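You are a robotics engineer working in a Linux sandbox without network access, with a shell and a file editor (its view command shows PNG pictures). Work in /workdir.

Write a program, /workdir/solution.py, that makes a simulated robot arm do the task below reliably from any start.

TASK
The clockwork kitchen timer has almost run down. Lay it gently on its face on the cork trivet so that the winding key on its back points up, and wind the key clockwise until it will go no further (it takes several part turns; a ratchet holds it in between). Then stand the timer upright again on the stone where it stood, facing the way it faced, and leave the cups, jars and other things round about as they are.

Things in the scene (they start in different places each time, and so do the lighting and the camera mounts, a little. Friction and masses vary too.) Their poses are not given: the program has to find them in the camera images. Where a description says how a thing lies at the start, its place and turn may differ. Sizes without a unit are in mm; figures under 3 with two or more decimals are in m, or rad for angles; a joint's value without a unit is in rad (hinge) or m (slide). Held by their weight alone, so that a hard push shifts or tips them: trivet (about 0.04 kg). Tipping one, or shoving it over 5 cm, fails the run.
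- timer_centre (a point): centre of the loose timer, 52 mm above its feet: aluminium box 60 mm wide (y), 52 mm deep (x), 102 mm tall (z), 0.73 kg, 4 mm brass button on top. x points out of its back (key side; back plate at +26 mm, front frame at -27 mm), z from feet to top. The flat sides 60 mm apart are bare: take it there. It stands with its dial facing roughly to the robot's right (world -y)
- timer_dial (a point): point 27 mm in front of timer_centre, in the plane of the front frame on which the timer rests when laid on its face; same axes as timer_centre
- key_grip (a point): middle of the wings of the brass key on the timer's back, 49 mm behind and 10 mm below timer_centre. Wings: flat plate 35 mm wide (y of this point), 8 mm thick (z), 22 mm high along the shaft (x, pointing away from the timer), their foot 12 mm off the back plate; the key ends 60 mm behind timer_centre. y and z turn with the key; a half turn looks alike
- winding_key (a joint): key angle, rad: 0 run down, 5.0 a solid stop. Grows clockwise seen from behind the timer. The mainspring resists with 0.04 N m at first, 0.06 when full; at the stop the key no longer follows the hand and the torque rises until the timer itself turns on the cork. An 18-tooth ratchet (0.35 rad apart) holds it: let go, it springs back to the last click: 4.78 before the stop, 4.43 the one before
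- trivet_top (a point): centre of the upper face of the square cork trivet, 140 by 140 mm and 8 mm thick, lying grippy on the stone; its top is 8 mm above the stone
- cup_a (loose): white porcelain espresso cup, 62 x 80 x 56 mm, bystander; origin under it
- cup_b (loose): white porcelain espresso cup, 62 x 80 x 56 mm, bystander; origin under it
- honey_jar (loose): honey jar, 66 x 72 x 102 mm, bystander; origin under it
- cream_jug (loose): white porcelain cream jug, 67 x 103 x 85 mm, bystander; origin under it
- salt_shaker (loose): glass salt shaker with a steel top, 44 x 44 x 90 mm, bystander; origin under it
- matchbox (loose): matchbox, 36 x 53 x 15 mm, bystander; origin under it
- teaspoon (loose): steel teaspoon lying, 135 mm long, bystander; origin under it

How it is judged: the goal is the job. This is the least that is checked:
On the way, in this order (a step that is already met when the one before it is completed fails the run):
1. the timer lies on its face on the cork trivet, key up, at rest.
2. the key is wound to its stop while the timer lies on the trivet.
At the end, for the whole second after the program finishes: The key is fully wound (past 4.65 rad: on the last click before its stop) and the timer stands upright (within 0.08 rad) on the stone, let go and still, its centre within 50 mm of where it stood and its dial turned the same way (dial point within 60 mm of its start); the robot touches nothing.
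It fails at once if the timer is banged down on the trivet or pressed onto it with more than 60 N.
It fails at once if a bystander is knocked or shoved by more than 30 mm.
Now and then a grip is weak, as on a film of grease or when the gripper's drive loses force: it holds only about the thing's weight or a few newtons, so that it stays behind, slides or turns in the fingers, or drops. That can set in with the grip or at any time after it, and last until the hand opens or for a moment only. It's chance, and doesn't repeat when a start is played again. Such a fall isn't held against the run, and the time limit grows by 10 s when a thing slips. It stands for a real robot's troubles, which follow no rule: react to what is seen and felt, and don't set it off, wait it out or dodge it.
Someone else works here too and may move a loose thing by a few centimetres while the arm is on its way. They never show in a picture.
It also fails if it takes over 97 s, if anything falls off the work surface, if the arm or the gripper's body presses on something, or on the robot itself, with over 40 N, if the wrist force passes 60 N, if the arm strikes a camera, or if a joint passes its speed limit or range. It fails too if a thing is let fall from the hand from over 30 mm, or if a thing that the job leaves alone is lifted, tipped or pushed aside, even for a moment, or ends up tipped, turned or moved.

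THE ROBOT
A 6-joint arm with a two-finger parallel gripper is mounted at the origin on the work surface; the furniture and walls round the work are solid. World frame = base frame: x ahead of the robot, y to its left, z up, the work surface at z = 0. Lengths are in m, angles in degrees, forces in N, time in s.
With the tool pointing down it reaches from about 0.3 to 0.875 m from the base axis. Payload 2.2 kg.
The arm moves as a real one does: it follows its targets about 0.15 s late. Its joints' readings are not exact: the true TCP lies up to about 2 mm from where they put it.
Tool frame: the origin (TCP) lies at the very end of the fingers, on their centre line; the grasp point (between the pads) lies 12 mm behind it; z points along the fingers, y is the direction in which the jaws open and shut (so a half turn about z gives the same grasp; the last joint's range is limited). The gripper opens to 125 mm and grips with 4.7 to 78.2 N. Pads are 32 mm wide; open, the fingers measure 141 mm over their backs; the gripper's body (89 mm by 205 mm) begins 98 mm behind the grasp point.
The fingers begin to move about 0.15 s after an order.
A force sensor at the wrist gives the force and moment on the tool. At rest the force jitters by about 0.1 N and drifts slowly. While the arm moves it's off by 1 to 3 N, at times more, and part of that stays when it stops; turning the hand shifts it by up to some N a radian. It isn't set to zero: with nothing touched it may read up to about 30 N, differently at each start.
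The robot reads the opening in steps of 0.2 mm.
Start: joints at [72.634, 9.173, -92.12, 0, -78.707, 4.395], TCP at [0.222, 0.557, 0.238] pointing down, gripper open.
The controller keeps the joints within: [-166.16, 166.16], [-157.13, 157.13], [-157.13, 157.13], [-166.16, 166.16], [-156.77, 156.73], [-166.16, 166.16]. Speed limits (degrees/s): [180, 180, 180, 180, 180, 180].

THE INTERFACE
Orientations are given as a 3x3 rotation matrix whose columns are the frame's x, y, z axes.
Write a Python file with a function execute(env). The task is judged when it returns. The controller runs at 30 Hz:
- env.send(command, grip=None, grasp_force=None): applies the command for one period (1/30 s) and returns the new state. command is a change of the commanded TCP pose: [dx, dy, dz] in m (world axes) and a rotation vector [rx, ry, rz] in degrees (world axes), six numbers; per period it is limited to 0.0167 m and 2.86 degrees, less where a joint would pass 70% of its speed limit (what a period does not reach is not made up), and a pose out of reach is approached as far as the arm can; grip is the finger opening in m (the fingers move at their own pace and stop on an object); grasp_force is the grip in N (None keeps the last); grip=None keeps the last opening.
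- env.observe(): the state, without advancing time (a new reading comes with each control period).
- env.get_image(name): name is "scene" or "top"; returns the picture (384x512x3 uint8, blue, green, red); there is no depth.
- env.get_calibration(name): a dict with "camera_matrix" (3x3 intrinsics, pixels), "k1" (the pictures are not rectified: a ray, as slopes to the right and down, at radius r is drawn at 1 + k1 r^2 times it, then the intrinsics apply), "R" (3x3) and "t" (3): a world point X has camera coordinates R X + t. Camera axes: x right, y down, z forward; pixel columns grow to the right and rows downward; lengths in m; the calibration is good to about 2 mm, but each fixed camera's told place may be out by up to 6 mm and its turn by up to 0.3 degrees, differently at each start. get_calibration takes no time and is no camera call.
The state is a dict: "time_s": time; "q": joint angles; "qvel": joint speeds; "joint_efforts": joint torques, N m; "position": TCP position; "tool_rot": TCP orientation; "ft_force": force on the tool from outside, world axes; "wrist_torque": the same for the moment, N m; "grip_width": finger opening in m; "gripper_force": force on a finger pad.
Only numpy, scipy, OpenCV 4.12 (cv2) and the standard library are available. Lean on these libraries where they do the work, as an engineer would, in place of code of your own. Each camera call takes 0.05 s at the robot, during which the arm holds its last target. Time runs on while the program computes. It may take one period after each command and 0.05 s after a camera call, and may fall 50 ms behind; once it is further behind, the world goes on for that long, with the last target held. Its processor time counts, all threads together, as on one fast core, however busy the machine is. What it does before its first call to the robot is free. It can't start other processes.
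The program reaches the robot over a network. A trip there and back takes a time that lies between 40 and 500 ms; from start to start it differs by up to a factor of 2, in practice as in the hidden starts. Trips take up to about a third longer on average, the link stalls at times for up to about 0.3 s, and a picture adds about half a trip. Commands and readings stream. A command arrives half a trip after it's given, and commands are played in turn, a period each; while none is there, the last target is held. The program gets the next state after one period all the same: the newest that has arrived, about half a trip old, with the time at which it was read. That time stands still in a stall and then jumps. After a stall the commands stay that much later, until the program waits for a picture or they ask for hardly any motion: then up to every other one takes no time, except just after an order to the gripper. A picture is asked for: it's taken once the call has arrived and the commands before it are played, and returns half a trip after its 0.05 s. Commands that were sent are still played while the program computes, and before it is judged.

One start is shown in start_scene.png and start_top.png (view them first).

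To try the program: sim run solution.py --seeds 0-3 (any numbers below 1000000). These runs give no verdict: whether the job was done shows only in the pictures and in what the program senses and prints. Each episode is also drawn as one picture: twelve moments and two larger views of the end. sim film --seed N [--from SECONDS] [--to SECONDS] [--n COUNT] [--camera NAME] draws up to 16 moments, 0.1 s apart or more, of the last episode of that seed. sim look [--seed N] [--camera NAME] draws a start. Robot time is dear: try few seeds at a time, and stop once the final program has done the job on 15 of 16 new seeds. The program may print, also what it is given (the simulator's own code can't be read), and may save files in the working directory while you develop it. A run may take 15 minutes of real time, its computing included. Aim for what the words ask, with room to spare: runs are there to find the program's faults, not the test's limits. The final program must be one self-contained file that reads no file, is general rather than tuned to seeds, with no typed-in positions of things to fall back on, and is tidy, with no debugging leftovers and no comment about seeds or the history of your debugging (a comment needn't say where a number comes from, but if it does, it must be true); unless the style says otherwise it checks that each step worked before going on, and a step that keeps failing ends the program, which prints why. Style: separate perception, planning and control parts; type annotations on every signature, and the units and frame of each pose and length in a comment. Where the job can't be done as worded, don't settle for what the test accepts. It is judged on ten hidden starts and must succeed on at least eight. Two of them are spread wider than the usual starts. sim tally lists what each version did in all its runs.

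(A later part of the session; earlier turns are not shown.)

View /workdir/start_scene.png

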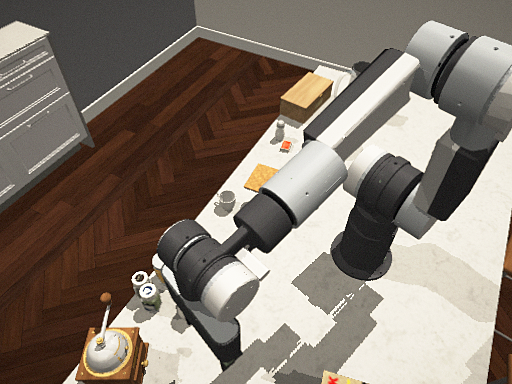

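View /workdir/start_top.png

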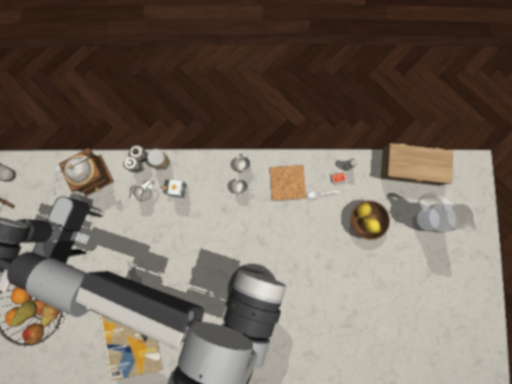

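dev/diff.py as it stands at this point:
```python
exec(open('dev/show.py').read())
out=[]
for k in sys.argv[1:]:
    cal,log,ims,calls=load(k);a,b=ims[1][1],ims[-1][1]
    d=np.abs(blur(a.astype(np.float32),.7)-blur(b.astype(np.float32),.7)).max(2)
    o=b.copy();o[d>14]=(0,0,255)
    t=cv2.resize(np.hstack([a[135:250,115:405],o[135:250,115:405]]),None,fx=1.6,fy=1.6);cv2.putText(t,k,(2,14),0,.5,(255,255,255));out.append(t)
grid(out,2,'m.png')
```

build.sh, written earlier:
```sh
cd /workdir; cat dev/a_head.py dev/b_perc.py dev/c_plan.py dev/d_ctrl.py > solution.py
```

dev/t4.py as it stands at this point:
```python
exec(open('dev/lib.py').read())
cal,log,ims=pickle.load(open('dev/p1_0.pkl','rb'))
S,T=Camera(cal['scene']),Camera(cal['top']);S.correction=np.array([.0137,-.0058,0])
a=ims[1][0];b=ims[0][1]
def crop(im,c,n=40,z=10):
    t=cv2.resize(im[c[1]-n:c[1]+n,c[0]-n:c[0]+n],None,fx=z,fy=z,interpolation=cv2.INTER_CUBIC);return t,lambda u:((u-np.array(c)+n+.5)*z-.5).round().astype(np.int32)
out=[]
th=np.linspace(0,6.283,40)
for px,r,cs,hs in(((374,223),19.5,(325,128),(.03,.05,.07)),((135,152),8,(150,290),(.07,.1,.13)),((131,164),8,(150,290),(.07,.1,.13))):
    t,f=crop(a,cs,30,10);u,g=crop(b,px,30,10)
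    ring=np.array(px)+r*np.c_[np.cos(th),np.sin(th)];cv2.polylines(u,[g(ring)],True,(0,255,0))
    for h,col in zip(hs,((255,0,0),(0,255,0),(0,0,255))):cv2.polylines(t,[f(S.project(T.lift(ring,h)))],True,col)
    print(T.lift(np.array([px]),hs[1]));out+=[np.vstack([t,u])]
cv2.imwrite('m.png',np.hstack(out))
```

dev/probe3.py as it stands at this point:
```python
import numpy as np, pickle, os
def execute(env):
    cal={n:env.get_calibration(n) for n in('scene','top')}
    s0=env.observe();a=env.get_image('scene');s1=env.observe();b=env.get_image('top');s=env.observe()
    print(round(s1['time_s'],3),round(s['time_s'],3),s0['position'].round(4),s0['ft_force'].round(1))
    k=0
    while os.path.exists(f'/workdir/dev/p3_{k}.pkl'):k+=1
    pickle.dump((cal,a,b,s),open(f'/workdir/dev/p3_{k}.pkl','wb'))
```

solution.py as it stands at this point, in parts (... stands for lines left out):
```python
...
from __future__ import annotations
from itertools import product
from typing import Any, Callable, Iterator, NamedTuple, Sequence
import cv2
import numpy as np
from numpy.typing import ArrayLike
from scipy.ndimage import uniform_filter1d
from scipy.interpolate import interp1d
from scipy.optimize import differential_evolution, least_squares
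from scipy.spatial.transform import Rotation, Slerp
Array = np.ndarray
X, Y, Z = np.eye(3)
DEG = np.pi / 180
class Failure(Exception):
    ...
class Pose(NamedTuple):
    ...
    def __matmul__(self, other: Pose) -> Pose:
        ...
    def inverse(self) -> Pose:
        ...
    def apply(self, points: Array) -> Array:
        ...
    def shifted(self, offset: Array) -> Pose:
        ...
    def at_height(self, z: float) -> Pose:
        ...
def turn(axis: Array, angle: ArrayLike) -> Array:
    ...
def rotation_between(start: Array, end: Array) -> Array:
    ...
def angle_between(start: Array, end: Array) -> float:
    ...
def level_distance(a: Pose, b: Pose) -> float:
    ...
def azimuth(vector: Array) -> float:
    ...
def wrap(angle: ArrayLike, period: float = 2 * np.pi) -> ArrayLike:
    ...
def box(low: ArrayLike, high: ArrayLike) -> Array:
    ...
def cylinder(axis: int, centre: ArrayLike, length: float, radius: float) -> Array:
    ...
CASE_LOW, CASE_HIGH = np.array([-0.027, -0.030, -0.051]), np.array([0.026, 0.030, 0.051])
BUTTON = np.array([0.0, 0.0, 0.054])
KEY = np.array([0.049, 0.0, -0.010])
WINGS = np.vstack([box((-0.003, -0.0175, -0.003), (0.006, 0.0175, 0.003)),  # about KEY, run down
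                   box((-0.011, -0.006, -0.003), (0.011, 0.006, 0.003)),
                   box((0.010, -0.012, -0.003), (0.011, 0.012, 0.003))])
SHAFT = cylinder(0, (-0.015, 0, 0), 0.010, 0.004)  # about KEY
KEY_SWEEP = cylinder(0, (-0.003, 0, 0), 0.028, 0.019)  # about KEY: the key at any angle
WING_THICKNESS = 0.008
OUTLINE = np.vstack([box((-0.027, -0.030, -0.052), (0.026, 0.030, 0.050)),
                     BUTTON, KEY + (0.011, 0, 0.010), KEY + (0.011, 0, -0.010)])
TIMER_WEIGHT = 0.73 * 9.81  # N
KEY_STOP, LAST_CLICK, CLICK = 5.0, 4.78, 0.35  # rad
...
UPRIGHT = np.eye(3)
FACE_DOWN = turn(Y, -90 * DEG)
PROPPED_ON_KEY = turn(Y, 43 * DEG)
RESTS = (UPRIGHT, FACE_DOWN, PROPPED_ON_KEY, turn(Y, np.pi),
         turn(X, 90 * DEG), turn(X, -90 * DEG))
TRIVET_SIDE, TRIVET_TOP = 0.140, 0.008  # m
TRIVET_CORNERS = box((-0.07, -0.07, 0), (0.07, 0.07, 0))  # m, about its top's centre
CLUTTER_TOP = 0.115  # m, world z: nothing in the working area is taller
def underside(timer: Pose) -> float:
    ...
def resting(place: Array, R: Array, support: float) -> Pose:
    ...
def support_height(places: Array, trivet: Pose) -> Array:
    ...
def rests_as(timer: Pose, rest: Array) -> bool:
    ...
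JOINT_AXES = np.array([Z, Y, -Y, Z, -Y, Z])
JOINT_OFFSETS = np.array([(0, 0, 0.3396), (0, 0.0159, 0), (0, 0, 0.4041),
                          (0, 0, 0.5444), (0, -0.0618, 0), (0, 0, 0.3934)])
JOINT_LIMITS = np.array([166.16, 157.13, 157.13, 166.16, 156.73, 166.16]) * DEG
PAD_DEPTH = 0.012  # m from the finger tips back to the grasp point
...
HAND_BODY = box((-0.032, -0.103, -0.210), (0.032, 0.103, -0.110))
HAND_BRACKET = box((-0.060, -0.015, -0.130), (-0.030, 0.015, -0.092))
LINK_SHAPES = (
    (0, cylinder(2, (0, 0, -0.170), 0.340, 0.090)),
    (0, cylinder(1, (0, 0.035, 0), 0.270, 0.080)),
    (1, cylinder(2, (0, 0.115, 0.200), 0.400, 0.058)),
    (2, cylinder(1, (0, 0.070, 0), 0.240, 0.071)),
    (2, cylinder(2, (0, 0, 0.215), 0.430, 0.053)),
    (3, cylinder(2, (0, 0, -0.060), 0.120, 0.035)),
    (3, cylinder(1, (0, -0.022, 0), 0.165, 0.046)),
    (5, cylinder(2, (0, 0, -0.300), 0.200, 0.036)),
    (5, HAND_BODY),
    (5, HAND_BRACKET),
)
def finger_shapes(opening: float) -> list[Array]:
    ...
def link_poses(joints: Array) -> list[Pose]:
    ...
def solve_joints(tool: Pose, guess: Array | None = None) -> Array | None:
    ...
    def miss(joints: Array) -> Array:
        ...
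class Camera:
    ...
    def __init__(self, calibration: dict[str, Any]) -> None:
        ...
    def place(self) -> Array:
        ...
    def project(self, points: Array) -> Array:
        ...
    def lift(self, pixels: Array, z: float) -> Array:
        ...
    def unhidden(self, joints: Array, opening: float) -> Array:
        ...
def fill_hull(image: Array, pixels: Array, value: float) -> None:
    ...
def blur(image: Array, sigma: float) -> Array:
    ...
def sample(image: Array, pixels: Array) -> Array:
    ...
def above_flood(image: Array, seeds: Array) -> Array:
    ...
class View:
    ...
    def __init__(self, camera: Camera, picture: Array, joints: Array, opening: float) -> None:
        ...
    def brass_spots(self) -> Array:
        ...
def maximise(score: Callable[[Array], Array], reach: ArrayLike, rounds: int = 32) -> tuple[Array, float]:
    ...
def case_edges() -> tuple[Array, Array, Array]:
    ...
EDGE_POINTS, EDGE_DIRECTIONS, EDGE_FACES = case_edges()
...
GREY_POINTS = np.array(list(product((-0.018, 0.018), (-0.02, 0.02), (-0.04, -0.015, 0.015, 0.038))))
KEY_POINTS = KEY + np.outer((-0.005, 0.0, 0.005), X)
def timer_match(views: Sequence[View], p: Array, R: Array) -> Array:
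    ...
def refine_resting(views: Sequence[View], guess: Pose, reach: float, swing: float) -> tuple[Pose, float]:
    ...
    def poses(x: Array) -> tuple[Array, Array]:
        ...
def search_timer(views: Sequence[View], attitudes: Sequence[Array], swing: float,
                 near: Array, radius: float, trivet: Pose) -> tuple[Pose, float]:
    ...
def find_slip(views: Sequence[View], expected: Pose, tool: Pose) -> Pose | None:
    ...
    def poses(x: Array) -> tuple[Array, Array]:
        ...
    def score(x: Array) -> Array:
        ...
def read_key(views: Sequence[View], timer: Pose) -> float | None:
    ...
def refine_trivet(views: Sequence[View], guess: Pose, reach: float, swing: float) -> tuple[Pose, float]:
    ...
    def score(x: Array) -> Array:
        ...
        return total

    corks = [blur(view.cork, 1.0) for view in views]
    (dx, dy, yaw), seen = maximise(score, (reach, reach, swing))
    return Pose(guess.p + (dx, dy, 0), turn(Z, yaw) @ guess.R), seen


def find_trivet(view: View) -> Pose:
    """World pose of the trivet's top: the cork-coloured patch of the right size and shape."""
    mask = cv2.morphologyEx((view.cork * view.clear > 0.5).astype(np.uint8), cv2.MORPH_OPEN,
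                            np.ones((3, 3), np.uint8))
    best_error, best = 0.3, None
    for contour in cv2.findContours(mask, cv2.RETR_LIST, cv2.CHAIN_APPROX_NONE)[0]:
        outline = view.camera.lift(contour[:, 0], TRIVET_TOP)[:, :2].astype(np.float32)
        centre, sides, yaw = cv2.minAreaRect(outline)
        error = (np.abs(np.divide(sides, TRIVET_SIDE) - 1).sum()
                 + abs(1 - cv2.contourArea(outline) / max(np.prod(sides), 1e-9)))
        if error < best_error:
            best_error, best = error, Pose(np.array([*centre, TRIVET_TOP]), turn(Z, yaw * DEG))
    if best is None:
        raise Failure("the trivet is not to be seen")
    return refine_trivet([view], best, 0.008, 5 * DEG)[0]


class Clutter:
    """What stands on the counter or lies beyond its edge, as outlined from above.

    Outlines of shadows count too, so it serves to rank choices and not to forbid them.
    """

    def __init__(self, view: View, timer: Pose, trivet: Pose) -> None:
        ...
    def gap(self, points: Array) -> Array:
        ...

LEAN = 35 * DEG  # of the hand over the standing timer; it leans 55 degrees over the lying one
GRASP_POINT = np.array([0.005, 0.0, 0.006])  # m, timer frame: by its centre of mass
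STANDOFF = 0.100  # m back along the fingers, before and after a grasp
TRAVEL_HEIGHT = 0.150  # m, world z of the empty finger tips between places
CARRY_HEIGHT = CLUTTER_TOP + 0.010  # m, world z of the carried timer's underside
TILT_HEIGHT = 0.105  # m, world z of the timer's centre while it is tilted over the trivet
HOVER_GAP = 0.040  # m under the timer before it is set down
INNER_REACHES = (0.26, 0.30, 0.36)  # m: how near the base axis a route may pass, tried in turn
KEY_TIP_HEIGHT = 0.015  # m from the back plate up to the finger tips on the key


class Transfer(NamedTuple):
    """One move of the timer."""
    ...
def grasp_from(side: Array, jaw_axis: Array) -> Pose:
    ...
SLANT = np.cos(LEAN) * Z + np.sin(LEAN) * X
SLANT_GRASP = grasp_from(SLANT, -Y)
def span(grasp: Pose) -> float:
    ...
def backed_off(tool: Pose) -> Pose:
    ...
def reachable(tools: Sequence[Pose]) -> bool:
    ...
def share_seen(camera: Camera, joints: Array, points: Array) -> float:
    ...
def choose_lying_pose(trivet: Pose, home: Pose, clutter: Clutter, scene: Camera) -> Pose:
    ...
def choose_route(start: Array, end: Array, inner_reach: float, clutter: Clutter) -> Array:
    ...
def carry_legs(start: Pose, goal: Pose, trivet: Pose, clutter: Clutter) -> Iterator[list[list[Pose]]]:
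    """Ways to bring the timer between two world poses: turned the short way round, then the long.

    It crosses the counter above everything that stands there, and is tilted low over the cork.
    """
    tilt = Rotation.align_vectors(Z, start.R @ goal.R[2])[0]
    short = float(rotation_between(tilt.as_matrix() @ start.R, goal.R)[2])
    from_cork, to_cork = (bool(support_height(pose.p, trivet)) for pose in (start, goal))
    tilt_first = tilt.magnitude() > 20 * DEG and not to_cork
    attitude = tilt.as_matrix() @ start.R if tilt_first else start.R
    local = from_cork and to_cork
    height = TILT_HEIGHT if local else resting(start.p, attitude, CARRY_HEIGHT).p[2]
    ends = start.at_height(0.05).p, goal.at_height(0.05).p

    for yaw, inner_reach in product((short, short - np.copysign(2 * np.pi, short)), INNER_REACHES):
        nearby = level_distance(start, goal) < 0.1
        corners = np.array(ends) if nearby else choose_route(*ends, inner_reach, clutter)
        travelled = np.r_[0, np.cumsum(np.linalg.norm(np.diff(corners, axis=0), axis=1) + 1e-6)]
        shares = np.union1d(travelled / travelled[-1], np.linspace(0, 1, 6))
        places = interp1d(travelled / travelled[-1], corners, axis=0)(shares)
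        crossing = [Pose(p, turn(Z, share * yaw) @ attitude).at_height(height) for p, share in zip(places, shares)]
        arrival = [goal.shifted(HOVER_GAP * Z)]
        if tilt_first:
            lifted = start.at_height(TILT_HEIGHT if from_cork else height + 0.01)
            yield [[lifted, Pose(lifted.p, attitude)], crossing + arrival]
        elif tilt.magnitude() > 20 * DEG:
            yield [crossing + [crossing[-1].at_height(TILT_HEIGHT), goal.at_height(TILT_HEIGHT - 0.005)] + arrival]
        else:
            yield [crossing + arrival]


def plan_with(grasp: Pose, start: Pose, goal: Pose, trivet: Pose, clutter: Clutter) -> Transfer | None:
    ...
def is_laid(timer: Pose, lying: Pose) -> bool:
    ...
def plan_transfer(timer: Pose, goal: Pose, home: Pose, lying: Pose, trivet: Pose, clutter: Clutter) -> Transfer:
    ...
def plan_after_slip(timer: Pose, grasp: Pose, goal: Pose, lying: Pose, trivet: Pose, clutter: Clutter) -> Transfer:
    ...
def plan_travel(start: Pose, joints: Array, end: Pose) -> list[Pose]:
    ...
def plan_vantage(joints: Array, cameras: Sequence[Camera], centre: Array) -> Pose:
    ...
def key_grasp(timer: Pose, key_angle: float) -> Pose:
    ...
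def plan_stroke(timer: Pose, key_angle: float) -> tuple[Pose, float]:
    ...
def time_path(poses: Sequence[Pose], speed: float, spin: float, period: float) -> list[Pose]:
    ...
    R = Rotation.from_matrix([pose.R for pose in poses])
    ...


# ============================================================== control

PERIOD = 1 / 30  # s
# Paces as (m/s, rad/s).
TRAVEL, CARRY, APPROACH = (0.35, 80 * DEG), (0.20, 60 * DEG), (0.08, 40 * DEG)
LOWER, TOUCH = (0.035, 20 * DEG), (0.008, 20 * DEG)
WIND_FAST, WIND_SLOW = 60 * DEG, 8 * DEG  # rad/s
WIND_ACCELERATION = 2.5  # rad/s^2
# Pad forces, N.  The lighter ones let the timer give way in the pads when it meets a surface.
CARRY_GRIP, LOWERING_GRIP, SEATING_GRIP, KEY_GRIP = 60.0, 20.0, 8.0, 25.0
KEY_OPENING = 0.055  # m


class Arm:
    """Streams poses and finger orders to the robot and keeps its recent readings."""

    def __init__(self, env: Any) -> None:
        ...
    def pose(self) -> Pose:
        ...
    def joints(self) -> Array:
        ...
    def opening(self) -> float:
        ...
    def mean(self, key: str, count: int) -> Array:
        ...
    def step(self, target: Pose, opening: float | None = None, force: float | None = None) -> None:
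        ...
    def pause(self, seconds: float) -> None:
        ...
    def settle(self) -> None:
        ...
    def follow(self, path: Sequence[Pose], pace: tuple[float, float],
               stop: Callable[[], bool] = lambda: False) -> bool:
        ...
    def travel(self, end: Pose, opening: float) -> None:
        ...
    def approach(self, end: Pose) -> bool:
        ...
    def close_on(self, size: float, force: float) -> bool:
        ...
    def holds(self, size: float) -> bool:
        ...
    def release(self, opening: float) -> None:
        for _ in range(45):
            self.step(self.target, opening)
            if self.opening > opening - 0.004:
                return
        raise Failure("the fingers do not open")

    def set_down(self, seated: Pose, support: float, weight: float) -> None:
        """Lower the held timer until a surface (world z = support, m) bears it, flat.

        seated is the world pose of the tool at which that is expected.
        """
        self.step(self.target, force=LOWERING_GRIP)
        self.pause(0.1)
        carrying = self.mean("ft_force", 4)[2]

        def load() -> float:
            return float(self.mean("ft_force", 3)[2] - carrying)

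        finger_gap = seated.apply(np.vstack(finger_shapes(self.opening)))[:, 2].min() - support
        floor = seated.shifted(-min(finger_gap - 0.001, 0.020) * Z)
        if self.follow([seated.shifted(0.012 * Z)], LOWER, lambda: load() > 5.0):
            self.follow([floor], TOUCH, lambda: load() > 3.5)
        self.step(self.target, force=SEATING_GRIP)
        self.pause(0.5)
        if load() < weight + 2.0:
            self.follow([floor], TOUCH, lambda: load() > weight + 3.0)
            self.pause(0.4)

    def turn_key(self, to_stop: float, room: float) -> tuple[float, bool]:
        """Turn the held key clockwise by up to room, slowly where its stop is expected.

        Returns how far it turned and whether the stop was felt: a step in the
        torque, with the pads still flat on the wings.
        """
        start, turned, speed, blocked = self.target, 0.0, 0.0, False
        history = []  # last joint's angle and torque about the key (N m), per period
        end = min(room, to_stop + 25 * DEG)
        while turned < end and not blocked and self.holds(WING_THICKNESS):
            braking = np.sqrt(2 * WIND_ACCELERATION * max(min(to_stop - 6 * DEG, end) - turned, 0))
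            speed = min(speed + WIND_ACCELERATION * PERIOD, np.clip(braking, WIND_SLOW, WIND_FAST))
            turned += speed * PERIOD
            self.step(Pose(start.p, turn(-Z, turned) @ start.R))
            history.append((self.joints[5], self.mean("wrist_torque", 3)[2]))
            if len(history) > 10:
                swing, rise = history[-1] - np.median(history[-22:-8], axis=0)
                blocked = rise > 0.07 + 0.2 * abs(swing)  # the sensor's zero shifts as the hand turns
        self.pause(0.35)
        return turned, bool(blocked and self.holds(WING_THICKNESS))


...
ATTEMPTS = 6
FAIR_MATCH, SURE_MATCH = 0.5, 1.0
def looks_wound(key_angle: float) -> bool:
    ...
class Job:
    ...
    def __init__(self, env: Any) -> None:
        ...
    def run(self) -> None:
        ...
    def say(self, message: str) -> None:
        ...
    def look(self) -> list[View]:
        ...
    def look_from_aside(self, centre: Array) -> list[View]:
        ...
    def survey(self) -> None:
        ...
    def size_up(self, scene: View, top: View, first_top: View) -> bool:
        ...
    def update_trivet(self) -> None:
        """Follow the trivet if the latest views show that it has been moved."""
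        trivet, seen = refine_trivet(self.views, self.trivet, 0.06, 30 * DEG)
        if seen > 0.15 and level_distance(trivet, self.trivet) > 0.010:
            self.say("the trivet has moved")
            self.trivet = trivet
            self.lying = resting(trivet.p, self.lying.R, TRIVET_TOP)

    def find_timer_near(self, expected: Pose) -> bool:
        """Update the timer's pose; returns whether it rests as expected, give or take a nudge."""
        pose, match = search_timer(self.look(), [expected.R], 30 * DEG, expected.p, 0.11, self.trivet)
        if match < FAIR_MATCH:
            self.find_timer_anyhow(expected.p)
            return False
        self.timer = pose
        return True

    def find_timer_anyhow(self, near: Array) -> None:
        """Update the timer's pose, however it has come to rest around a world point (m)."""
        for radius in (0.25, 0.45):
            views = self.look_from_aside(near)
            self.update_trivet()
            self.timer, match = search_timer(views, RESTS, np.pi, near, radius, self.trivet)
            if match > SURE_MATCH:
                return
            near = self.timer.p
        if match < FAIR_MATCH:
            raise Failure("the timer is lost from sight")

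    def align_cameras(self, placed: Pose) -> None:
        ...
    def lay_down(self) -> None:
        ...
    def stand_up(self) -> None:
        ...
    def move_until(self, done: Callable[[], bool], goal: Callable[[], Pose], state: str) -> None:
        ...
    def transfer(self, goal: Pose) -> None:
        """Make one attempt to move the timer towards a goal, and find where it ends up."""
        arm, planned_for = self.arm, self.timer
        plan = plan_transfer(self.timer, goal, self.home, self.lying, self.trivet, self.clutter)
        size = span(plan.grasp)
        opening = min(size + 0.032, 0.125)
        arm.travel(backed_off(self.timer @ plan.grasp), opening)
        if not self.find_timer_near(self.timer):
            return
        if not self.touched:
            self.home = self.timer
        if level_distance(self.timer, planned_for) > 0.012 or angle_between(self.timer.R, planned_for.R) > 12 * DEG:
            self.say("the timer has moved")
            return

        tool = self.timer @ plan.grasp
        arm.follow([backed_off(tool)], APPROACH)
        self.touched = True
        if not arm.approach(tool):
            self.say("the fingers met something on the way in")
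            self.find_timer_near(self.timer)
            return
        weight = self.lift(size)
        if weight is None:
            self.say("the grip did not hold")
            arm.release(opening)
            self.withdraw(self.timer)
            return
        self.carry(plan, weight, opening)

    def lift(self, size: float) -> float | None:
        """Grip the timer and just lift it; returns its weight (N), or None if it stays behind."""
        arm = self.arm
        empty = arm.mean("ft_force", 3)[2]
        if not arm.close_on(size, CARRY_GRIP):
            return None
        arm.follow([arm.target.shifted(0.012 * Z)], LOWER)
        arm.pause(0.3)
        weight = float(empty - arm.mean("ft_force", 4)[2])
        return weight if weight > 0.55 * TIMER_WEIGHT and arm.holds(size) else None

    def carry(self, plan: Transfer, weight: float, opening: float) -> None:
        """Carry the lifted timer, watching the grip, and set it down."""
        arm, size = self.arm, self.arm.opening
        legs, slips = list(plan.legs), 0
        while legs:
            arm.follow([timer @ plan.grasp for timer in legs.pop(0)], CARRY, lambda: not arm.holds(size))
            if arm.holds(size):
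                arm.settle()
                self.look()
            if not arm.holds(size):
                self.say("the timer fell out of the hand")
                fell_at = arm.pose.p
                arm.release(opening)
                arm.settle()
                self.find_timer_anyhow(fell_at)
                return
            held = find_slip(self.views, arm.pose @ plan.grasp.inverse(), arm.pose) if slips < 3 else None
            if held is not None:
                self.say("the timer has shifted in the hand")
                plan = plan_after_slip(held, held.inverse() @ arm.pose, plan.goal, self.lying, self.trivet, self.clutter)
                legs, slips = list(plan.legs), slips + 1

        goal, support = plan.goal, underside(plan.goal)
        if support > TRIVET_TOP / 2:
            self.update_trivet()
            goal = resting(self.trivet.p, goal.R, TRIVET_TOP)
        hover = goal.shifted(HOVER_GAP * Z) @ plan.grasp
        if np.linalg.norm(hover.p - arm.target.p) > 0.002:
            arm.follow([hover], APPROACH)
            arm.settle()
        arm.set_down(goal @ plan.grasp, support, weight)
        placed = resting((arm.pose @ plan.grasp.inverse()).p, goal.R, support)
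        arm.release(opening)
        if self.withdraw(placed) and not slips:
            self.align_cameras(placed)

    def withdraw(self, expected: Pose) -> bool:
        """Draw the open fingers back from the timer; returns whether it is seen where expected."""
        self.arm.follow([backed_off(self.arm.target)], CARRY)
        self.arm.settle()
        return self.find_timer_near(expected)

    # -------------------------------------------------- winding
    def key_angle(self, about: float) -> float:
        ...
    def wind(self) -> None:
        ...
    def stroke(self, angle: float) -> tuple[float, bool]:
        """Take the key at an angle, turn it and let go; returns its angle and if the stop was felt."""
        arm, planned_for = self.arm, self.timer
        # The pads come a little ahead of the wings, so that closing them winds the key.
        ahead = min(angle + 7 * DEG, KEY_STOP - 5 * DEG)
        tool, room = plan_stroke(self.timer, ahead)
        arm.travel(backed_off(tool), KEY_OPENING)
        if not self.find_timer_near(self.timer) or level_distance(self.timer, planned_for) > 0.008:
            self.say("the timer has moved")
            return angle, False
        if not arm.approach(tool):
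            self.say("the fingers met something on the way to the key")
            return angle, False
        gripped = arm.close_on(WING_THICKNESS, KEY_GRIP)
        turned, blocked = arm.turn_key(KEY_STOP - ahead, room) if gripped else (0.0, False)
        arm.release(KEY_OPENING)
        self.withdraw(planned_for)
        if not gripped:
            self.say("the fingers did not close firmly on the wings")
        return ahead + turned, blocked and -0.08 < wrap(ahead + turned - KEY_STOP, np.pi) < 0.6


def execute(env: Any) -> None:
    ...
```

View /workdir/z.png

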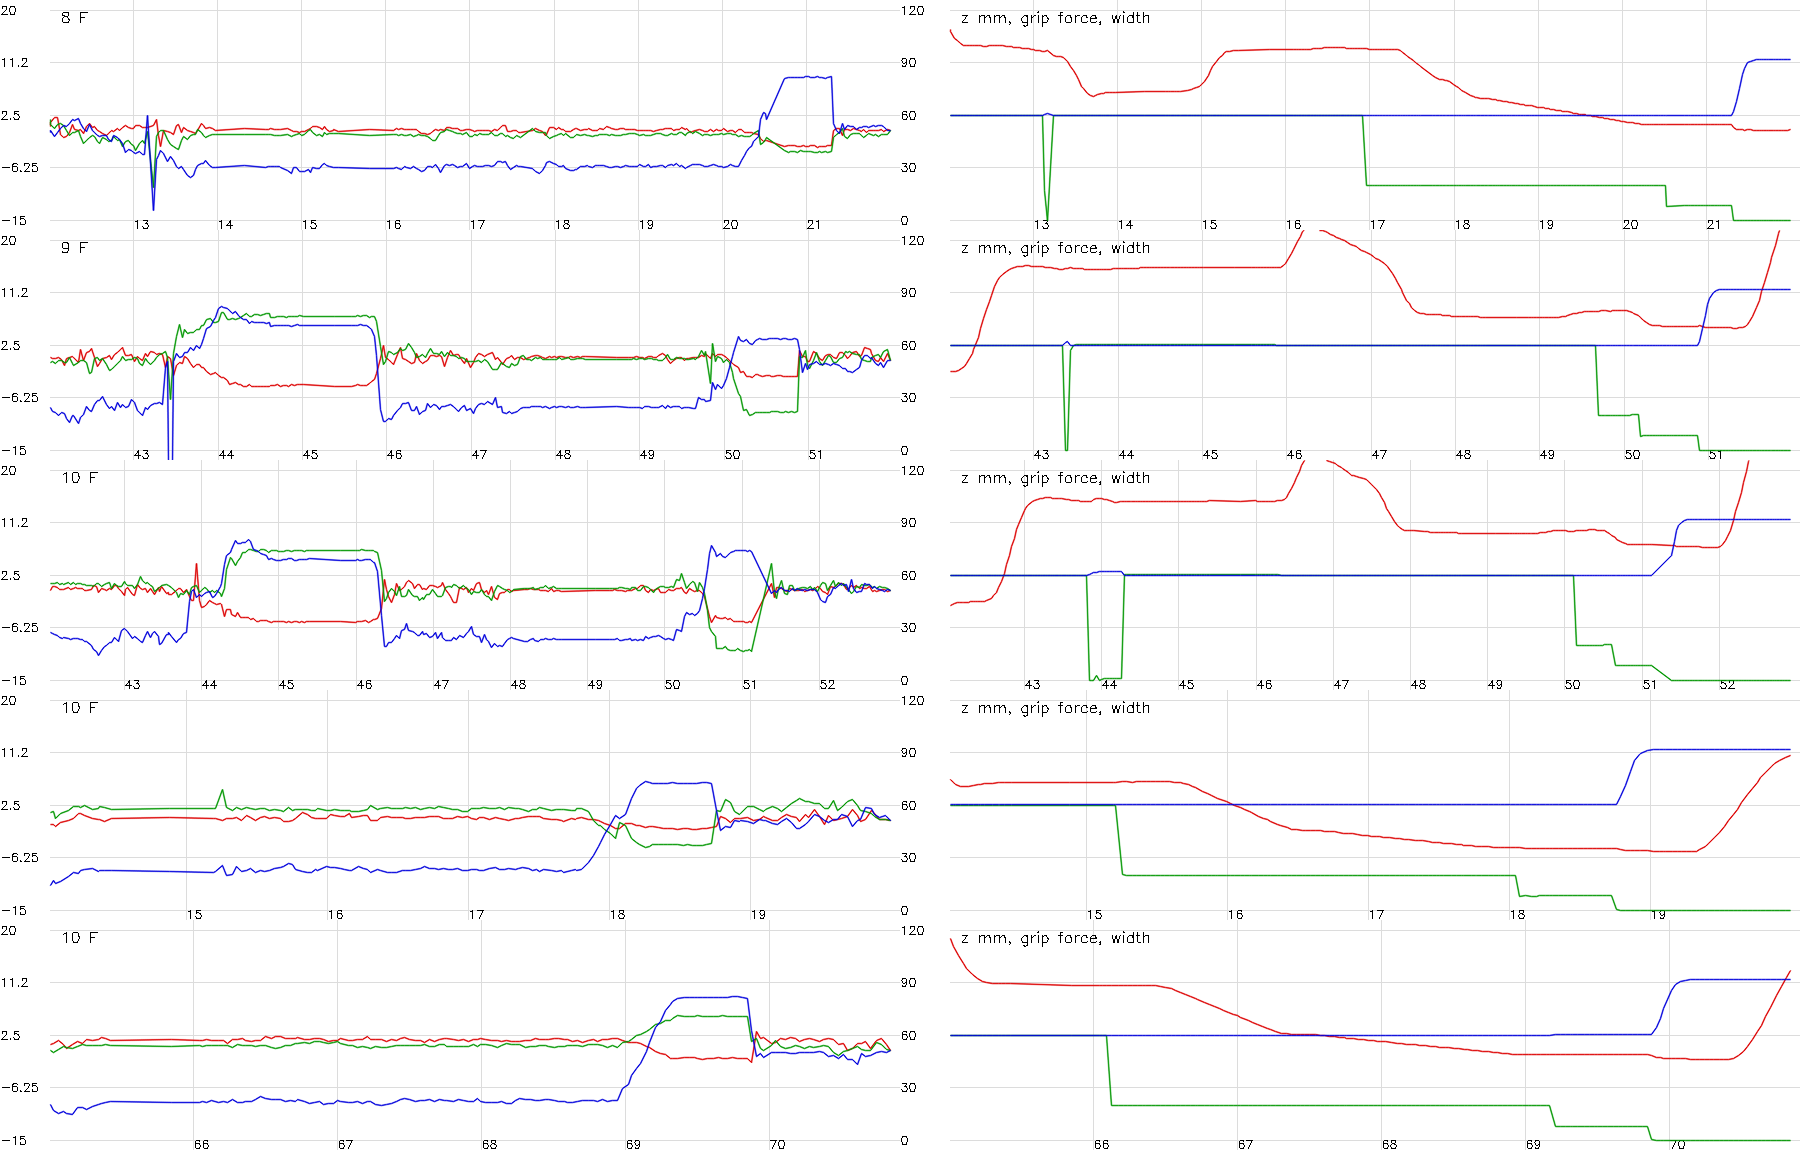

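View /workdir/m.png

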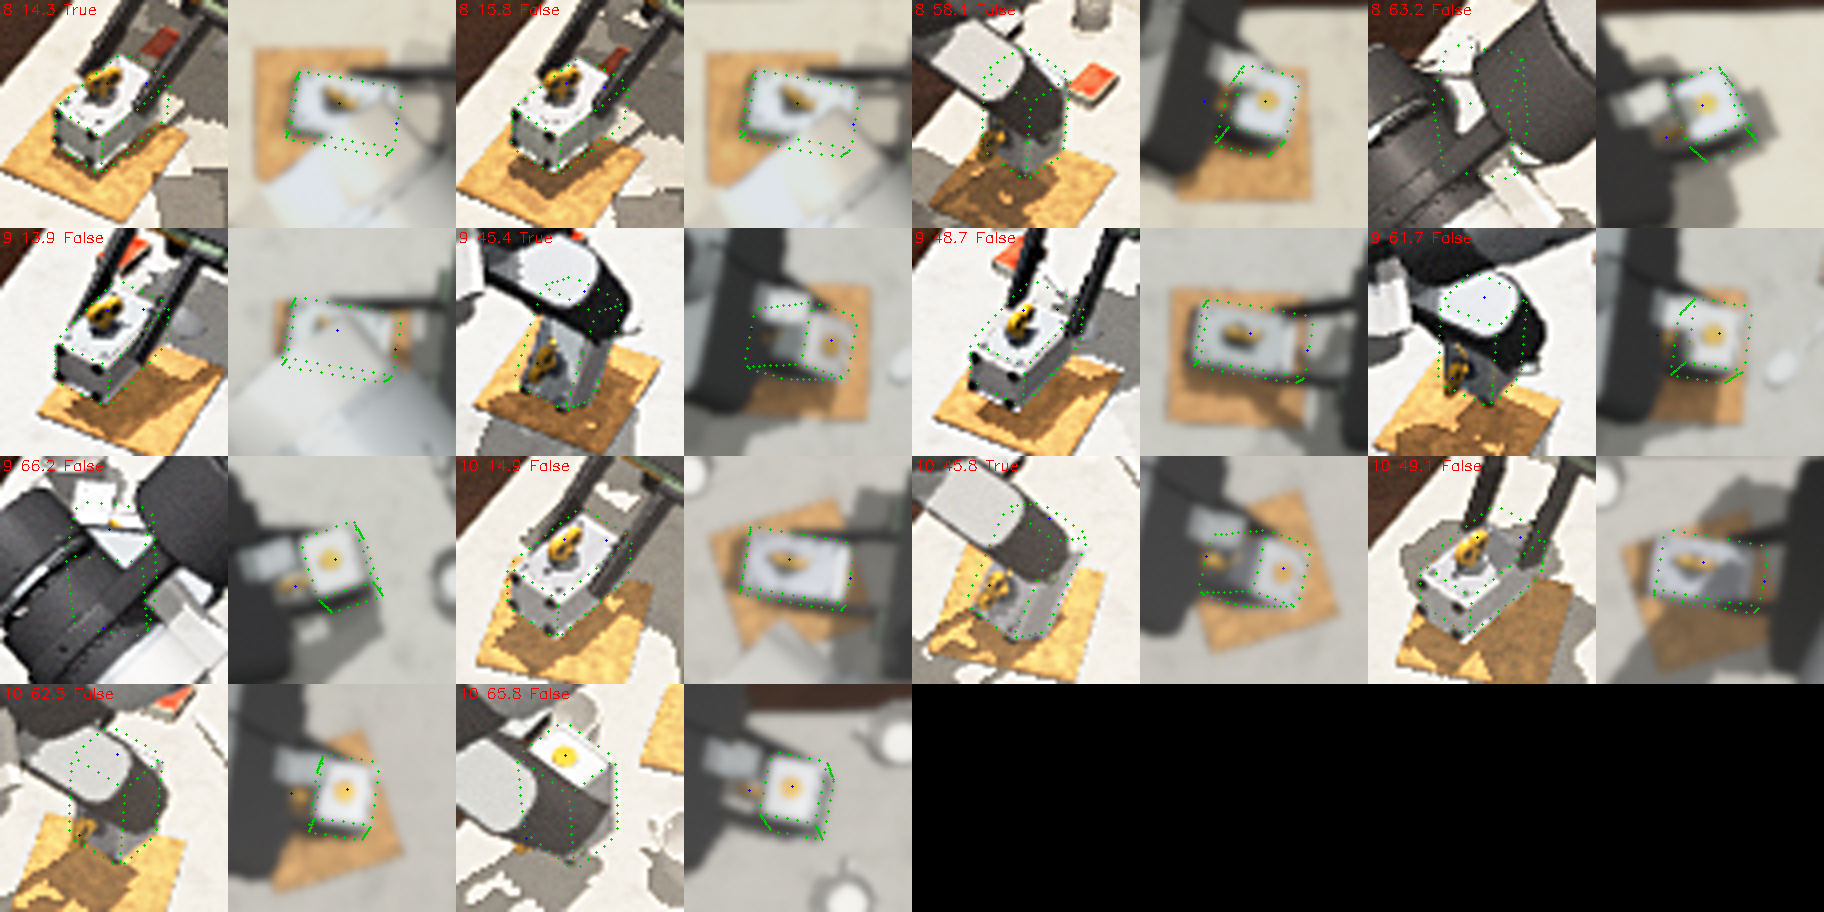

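```bash
cd /workdir; python3 - <<'E'
exec(open('dev/ed.py').read())
between(B,"def find_trivet","class Clutter",'''def find_trivet(view: View) -> Pose:
    """World pose of the trivet's top: of the cork-coloured patches, the best square of its size."""
    cork = view.cork * view.clear * (view.light > 0.45)
    patches = blur(cork, 8.0) - blur(cork, 16.0)
    peaks = np.argwhere(patches == cv2.dilate(patches, np.ones((15, 15), np.uint8)))
    peaks = peaks[np.argsort(-patches[tuple(peaks.T)])[:6]]
    fits = [refine_trivet([view], Pose(centre, np.eye(3)), 0.025, 50 * DEG)
            for centre in view.camera.lift(peaks[:, ::-1], TRIVET_TOP)]
    trivet, seen = max(fits, key=lambda fit: fit[1])
    if seen < 0.3:
        raise Failure("the trivet is not to be seen")
    return refine_trivet([view], trivet, 0.005, 4 * DEG)[0]


''')
edit(C,"HOVER_GAP = 0.040  # m under the timer before it is set down","HOVER_GAP = 0.070  # m under the timer before it is set down: more than it can slide in the pads",
"yield [crossing + [crossing[-1].at_height(TILT_HEIGHT), goal.at_height(TILT_HEIGHT - 0.005)] + arrival]","yield [crossing, [crossing[-1].at_height(TILT_HEIGHT)] + arrival]")
between(D,"    def set_down","    def turn_key",'''    def set_down(self, seated: Pose, support: float, weight: float, grip: float) -> None:
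        """Lower the held timer until a surface (world z = support, m) bears it, flat.

        seated is the world pose of the tool at which that is expected.
        """
        self.step(self.target, force=grip)
        self.pause(0.1)
        carrying = self.mean("ft_force", 4)[2]

        def load() -> float:
            return float(self.mean("ft_force", 3)[2] - carrying)

        def is_seated() -> bool:
            return load() > 35.0 or (load() > weight + 2.0 and self.pose.p[2] < seated.p[2] + 0.008)

        finger_gap = seated.apply(np.vstack(finger_shapes(self.opening)))[:, 2].min() - support
        floor = seated.shifted(-min(finger_gap - 0.001, 0.020) * Z)
        if self.follow([seated.shifted(0.012 * Z)], LOWER, lambda: load() > 5.0):
            self.follow([floor], TOUCH, lambda: load() > 3.5)
        self.step(self.target, force=SEATING_GRIP)
        self.pause(0.5)
        if not is_seated():
            self.follow([floor], TOUCH, is_seated)
            self.pause(0.4)

''')
edit(D,"= 60.0, 20.0, 8.0, 25.0","= 70.0, 18.0, 7.0, 25.0","LOWER, TOUCH = (0.035,","LOWER, TOUCH = (0.040,")
between(D,"    def find_timer_near","    def find_timer_anyhow",'''    def find_timer_near(self, expected: Pose, needed: float = FAIR_MATCH) -> bool:
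        """Update the timer's pose; returns False if the arm had to move aside to find it."""
        pose, match = search_timer(self.look(), [expected.R], 30 * DEG, expected.p, 0.11, self.trivet)
        if match < needed:
            self.find_timer_anyhow(expected.p)
            return False
        self.timer = pose
        return True

    def recheck_timer(self) -> bool:
        """Take a last look before reaching in; returns whether the timer is still where it was."""
        before, points = self.timer, self.timer.apply(EDGE_POINTS)
        if all(share_seen(camera, self.arm.joints, points) < 0.5 for camera in self.cameras.values()):
            return True
        stayed_put = self.find_timer_near(before)
        if level_distance(self.timer, before) > 0.010 or angle_between(self.timer.R, before.R) > 12 * DEG:
            self.say("the timer has moved")
            return False
        return stayed_put

''')
between(D,"        arm, planned_for = self.arm, self.timer\n        plan","        tool = self.timer @ plan.grasp",'''        arm = self.arm
        plan = plan_transfer(self.timer, goal, self.home, self.lying, self.trivet, self.clutter)
        size = span(plan.grasp)
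        opening = min(size + 0.032, 0.125)
        arm.travel(backed_off(self.timer @ plan.grasp), opening)
        unmoved = self.recheck_timer()
        if not self.touched:
            self.home = self.timer
        if not unmoved:
            return

''')
edit(D,'''        if not self.find_timer_near(self.timer) or level_distance(self.timer, planned_for) > 0.008:
            self.say("the timer has moved")
''',"        if not self.recheck_timer():\n",
'''        arm.set_down(goal @ plan.grasp, support, weight)
''','''        # Held off its centre of mass, the timer would swing down in a lighter grip.
        arm.set_down(goal @ plan.grasp, support, weight, CARRY_GRIP if slips else LOWERING_GRIP)
''','''        if self.withdraw(placed) and not slips:
''','''        self.withdraw(placed)
        if not slips:
''','''    def withdraw(self, expected: Pose) -> bool:
        """Draw the open fingers back from the timer; returns whether it is seen where expected."""''','''    def withdraw(self, expected: Pose) -> None:
        """Draw the open fingers back from the timer and see how it rests."""''',
"        return self.find_timer_near(expected)","        self.find_timer_near(expected, SURE_MATCH)","0.5, 1.0","0.5, 0.9",
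"self.follow([arm.target.shifted(0.012 * Z)], LOWER)".replace("self.","arm."),"arm.follow([arm.target.shifted(0.012 * Z)], LOWER)")
E
sh dev/build.sh; cat > dev/t7.py <<'E'
exec(open('dev/lib.py').read())
rt=refine_trivet;sc=[]
def refine_trivet(*a):
    r=rt(*a);sc.append(round(r[1],2));return r
for k in range(24):
    cal,a,b,s=pickle.load(open(f'dev/p3_{k}.pkl','rb'));T=View(Camera(cal['top']),b,s['q']*DEG,s['grip_width']);sc.clear();t0=time.process_time();tv=find_trivet(T)
    print(tv.p[:2],sorted(sc[:6])[::-1][:3],round(time.process_time()-t0,2))
S=Camera(cal['scene'])
class Cl:
    def __init__(s,c):s.c=c
    def gap(s,P):return np.min(np.linalg.norm(P[:,None,:2]-s.c,axis=2),1)-.04
rng=np.random.default_rng(0);bad=0;ts=[]
for i in range(200):
    home=resting([rng.uniform(.3,.54),rng.uniform(.03,.38)],turn(Z,(90+rng.uniform(-50,50))*DEG),0);tv=Pose(np.array([rng.uniform(.3,.5),rng.uniform(-.3,-.03),.008]),np.eye(3))
    if level_distance(home,tv)<.16:continue
    cl=Cl(np.c_[rng.uniform(.33,.53,2),np.full(2,(home.p[1]+tv.p[1])/2)]);t0=time.process_time()
    try:
        ly=choose_lying_pose(tv,home,cl,S);a=plan_transfer(home,ly,home,ly,tv,cl);b=plan_transfer(ly,home,home,ly,tv,cl);plan_stroke(ly,1.7)
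        ok=np.allclose(a.grasp.R,SLANT_GRASP.R) and np.allclose(b.grasp.R,SLANT_GRASP.R);why=(a.grasp.R[1,1],a.grasp.R[2,2].round(2),b.grasp.R[1,1],b.grasp.R[2,2].round(2))
    except Failure as e:ok=False;why=e
    ts.append(time.process_time()-t0)
    if not ok:bad+=1;print(home.p[:2],round(azimuth(home.R[:,0])/DEG),tv.p[:2],why)
print(bad,len(ts),np.mean(ts),max(ts))
E
python3 dev/t7.py
```

```text
[ 0.4512 -0.0904] [0.64, 0.2, 0.17] 0.09
[ 0.4143 -0.1943] [0.6, 0.29, 0.2] 0.09
[ 0.4054 -0.1004] [0.6, 0.21, 0.19] 0.09
[ 0.4789 -0.2318] [0.62, 0.22, 0.2] 0.09
[ 0.4199 -0.2029] [0.58, 0.22, 0.19] 0.09
[ 0.437 -0.189] [0.57, 0.2, 0.13] 0.09
[ 0.4328 -0.1152] [0.61, 0.29, 0.22] 0.08
[ 0.4167 -0.0808] [0.6, 0.21, 0.19] 0.09
[ 0.4246 -0.2186] [0.59, 0.21, 0.2] 0.09
[ 0.405  -0.1852] [0.63, 0.2, 0.2] 0.1
[ 0.4089 -0.1823] [0.62, 0.21, 0.19] 0.09
[ 0.4405 -0.1123] [0.63, 0.21, 0.19] 0.09
[ 0.3927 -0.1911] [0.6, 0.23, 0.19] 0.09
[ 0.4327 -0.2307] [0.63, 0.2, 0.18] 0.09
[ 0.4581 -0.0556] [0.59, 0.21, 0.19] 0.09
[ 0.3947 -0.124 ] [0.61, 0.22, 0.19] 0.09
[ 0.4096 -0.0968] [0.58, 0.2, 0.14] 0.09
[ 0.3397 -0.2495] [0.58, 0.27, 0.2] 0.09
[ 0.4098 -0.1542] [0.62, 0.17, 0.16] 0.09
[ 0.4283 -0.104 ] [0.61, 0.21, 0.18] 0.09
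[ 0.457  -0.2181] [0.57, 0.2, 0.18] 0.09
[ 0.4447 -0.1855] [0.61, 0.31, 0.22] 0.09
[ 0.4795 -0.2294] [0.61, 0.2, 0.19] 0.09
[ 0.4503 -0.252 ] [0.59, 0.23, 0.23] 0.09
0 193 0.0670973020466321 0.1237457329999998
```

```bash
cd /workdir; cat > dev/t8.py <<'E'
exec(open('dev/lib.py').read())
class Cl:
    def gap(s,P):return np.ones(len(P))
cl=Cl();home=resting([.44,.2],turn(Z,1.6),0);tv=Pose(np.array([.42,-.17,.008]),np.eye(3));ly=resting(tv.p,turn(Z,1.4)@FACE_DOWN,.008)
for i,rest in enumerate(RESTS):
  for pl in((.32,0.),(.43,-.2)):
   for goal in (ly,home):
    o=[];t0=time.process_time()
    for yaw in range(0,360,45):
        t=resting(pl,turn(Z,yaw*DEG)@rest,support_height(np.array([*pl,0]),tv));n=0
        try:
            while n<5 and not(level_distance(t,goal)<.01 and angle_between(t.R,goal.R)<.1):t=plan_transfer(t,goal,home,ly,tv,cl).goal;n+=1
            o.append(n)
        except Failure:o.append('X')
    print(i,pl,goal is home,o,round((time.process_time()-t0)/8,2))
E
python3 dev/t8.py
mk(){ (cat dev/run.py; echo "FAULT=loosen($2)") > dev/f_$1.py; }
mk f "(1,lambda r,t:r['gripper_force']<25 and t>3,3,.001),(3,lambda r,t:r['tool_rot'][1][2]<0.4,3,.001)"
mk h "(1,lambda r,t:r['position'][1]<0.12,14,.002)"
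mk i "(1,lambda r,t:r['position'][1]<0.1,4,.001),(3,lambda r,t:r['position'][1]>0.0,14,.002)"
sim run dev/f_f.py --seeds 11; sim run dev/f_h.py --seeds 12; sim run dev/f_i.py --seeds 13; python3 dev/diff.py 11 12 13
```

View /workdir/m.png

```text
0 (0.32, 0.0) False [1, 1, 1, 2, 2, 2, 1, 1] 0.08
0 (0.32, 0.0) True [1, 1, 1, 1, 1, 1, 1, 1] 0.07
0 (0.43, -0.2) False [1, 1, 1, 2, 2, 1, 1, 1] 0.04
0 (0.43, -0.2) True [1, 1, 1, 1, 1, 1, 1, 1] 0.06
1 (0.32, 0.0) False [1, 1, 1, 1, 1, 1, 1, 1] 0.03
1 (0.32, 0.0) True [2, 2, 2, 2, 2, 2, 2, 2] 0.06
1 (0.43, -0.2) False [1, 1, 1, 1, 1, 1, 1, 1] 0.02
1 (0.43, -0.2) True [2, 2, 2, 2, 2, 2, 2, 2] 0.05
2 (0.32, 0.0) False ['X', 'X', 2, 'X', 'X', 'X', 2, 'X'] 0.11
2 (0.32, 0.0) True ['X', 'X', 1, 'X', 'X', 'X', 1, 'X'] 0.1
2 (0.43, -0.2) False [2, 2, 2, 2, 2, 2, 2, 2] 0.08
2 (0.43, -0.2) True [1, 1, 1, 1, 1, 1, 1, 1] 0.06
3 (0.32, 0.0) False ['X', 'X', 2, 2, 2, 2, 2, 'X'] 0.06
3 (0.32, 0.0) True ['X', 'X', 3, 3, 3, 3, 3, 'X'] 0.08
3 (0.43, -0.2) False ['X', 2, 2, 2, 2, 2, 2, 'X'] 0.03
3 (0.43, -0.2) True ['X', 3, 3, 3, 3, 3, 3, 'X'] 0.05
4 (0.32, 0.0) False [2, 2, 2, 'X', 'X', 'X', 2, 2] 0.07
4 (0.32, 0.0) True [3, 3, 3, 'X', 'X', 'X', 3, 3] 0.09
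4 (0.43, -0.2) False [2, 2, 2, 'X', 'X', 2, 2, 2] 0.04
4 (0.43, -0.2) True [3, 3, 3, 'X', 'X', 3, 3, 3] 0.06
5 (0.32, 0.0) False [2, 2, 2, 'X', 'X', 'X', 2, 2] 0.06
5 (0.32, 0.0) True [3, 3, 3, 'X', 'X', 'X', 3, 3] 0.08
5 (0.43, -0.2) False [2, 2, 2, 'X', 'X', 2, 2, 2] 0.04
5 (0.43, -0.2) True [3, 3, 3, 'X', 'X', 3, 3, 3] 0.06
seed 11: stopped at 97.01 s: out of time (97.01 s, 2.42 s of it while the program computed)
  peaks (forces smoothed over 0.04 s; joint_speed as a share of its limit): {'wrist_N': 14.8, 'joint_speed': 0.53}
  printed:
         0.3 search_timer [444 175  52] up[0. 0. 1.] y-179 2.22
         3.6 search_timer [445 174  52] up[0. 0. 1.] y-177 1.59
         7.9 lift 7.10
        11.6 find_slip None
        15.3 find_slip None
       FAULT at 15.6 [ 0.4087 -0.1786  0.1032]
        26.6 search_timer [ 410 -196   35] up[1. 0. 0.] y-155 1.72
       align [-1.5 14.7  0. ] seat z 0.1
     26.6 s  the timer is laid on the trivet
        26.6 read_key 1.33
        29.0 search_timer [ 410 -197   35] up[1. 0. 0.] y-155 1.75
        39.9 turn_key 3.99 False to_stop 3.55
        42.1 search_timer [ 397 -197   35] up[1. 0. 0.] y171 1.51
        42.1 read_key 1.54
        44.0 search_timer [ 397 -196   35] up[1. 0. 0.] y171 3.09
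        44.0 read_key 1.61
     44.0 s  the key reads 1.61 rad
        47.9 search_timer [ 397 -197   35] up[1. 0. 0.] y171 1.50
       FAULT at 50.9 [ 0.4017 -0.1878  0.0771]
        52.4 turn_key 0.91 True to_stop 3.27
        54.8 search_timer [ 383 -189   35] up[1. 0. 0.] y127 1.39
        54.8 read_key 1.68
        56.7 search_timer [ 385 -189   35] up[1. 0. 0.] y128 3.08
        56.7 read_key 1.61
     56.7 s  the key reads 1.61 rad
        59.1 search_timer [ 384 -190   35] up[1. 0. 0.] y130 1.49
        63.2 lift 6.88
        66.2 find_slip None
        72.6 search_timer [ 402 -178   35] up[1. 0. 0.] y-155 2.01
       align [ 8.3 -4.8  0. ] seat z -4.9
     72.6 s  the timer is laid on the trivet
        74.2 search_timer [ 411 -183   35] up[1. 0. 0.] y-155 1.96
        78.3 turn_key 0.50 True to_stop 3.27
        80.5 search_timer [ 411 -182   35] up[1. 0. 0.] y-170 1.63
        80.5 read_key 1.05
        82.5 search_timer [ 411 -182   35] up[1. 0. 0.] y-171 3.54
        82.5 read_key 1.05
     82.5 s  the key reads 4.19 rad, and its stop was felt
        84.8 search_timer [ 411 -181   35] up[1. 0. 0.] y-170 1.62
        90.8 turn_key 0.82 True to_stop 0.69
        92.9 search_timer [ 411 -183   35] up[1. 0. 0.] y-173 1.59
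        92.9 read_key 1.54
     92.9 s  the key reads 4.68 rad, and its stop was felt
        95.3 search_timer [ 411 -183   35] up[1. 0. 0.] y-173 1.59
    rec 11
seed 11 drawn, picture: /workdir/pics/film_39_11.png
1 run
seed 12: ran (41.0 s, 2.56 s of it while the program computed)
  peaks (forces smoothed over 0.04 s; joint_speed as a share of its limit): {'wrist_N': 8.03, 'joint_speed': 0.26}
  printed:
         0.3 search_timer [505 315  52] up[0. 0. 1.] y-177 1.31
         3.4 search_timer [507 314  52] up[0. 0. 1.] y-175 1.62
         7.6 lift 5.48
       FAULT at 9.8 [0.4543 0.1161 0.1749]
     10.5 s  the timer fell out of the hand
        13.3 search_timer [367 -24  27] up[1. 0. 0.] y110 1.52
        15.7 search_timer [368 -18  27] up[1. 0. 0.] y118 0.48
        17.8 search_timer [367 -24  27] up[1. 0. 0.] y110 1.51
        20.2 search_timer [368 -18  27] up[1. 0. 0.] y118 0.49
        22.4 search_timer [367 -24  27] up[1. 0. 0.] y110 1.52
        24.7 search_timer [368 -18  27] up[1. 0. 0.] y118 0.49
        26.8 search_timer [367 -24  27] up[1. 0. 0.] y110 1.52
        29.5 search_timer [368 -18  27] up[1. 0. 0.] y118 0.49
        31.7 search_timer [367 -24  27] up[1. 0. 0.] y110 1.51
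        34.2 search_timer [368 -18  27] up[1. 0. 0.] y118 0.48
        36.3 search_timer [367 -24  27] up[1. 0. 0.] y109 1.53
    Stopped: the timer is still not laid on the trivet after 6 attempts.
       END 36.3
    rec 12
seed 12 drawn, picture: /workdir/pics/film_40_12.png
1 run
seed 13: ran (75.78 s, 2.04 s of it while the program computed)
  peaks (forces smoothed over 0.04 s; joint_speed as a share of its limit): {'wrist_N': 14.66, 'joint_speed': 0.51}; upsets: ['trivet was moved 32 mm at 9.6 s']
  printed:
         0.3 search_timer [384 221  52] up[0. 0. 1.] y174 1.51
         3.3 search_timer [385 221  52] up[0. 0. 1.] y174 2.63
         7.5 lift 5.93
       FAULT at 9.2 [0.3345 0.0958 0.1751]
        11.4 find_slip [ 392 -186  146] up[0.1 0.  1. ] y161
     11.4 s  the timer has shifted in the hand
        13.0 find_slip None
        16.2 find_slip [ 394 -180   99] up[0.99 0.   0.13] y161
     16.2 s  the timer has shifted in the hand
        17.6 find_slip None
     17.6 s  the trivet has moved
        25.8 search_timer [ 418 -210   35] up[1. 0. 0.] y162 3.62
     25.8 s  the timer is laid on the trivet
        25.8 read_key 1.26
        28.3 search_timer [ 418 -210   35] up[1. 0. 0.] y162 1.43
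        34.6 turn_key 2.83 True to_stop 3.62
        36.9 search_timer [ 418 -210   35] up[1. 0. 0.] y163 1.34
        36.9 read_key 0.91
        38.8 search_timer [ 418 -209   35] up[1. 0. 0.] y161 3.54
        38.8 read_key 0.98
     38.8 s  the key reads 4.12 rad
        42.6 search_timer [ 418 -210   35] up[1. 0. 0.] y162 1.40
        48.6 turn_key 0.89 True to_stop 0.76
        50.9 search_timer [ 415 -209   35] up[1. 0. 0.] y158 1.48
        50.9 read_key 1.54
     50.9 s  the key reads 4.68 rad, and its stop was felt
        53.2 search_timer [ 416 -208   35] up[1. 0. 0.] y157 3.57
        57.3 lift 6.68
        60.5 find_slip None
        65.1 find_slip None
        71.7 search_timer [387 222  52] up[0. 0. 1.] y173 2.02
       align [-1.4 -1.5  0. ] seat z -2.3
     71.7 s  the timer is standing in its place
       END 71.7
    rec 13
seed 13 drawn, picture: /workdir/pics/film_41_13.png
1 run
```

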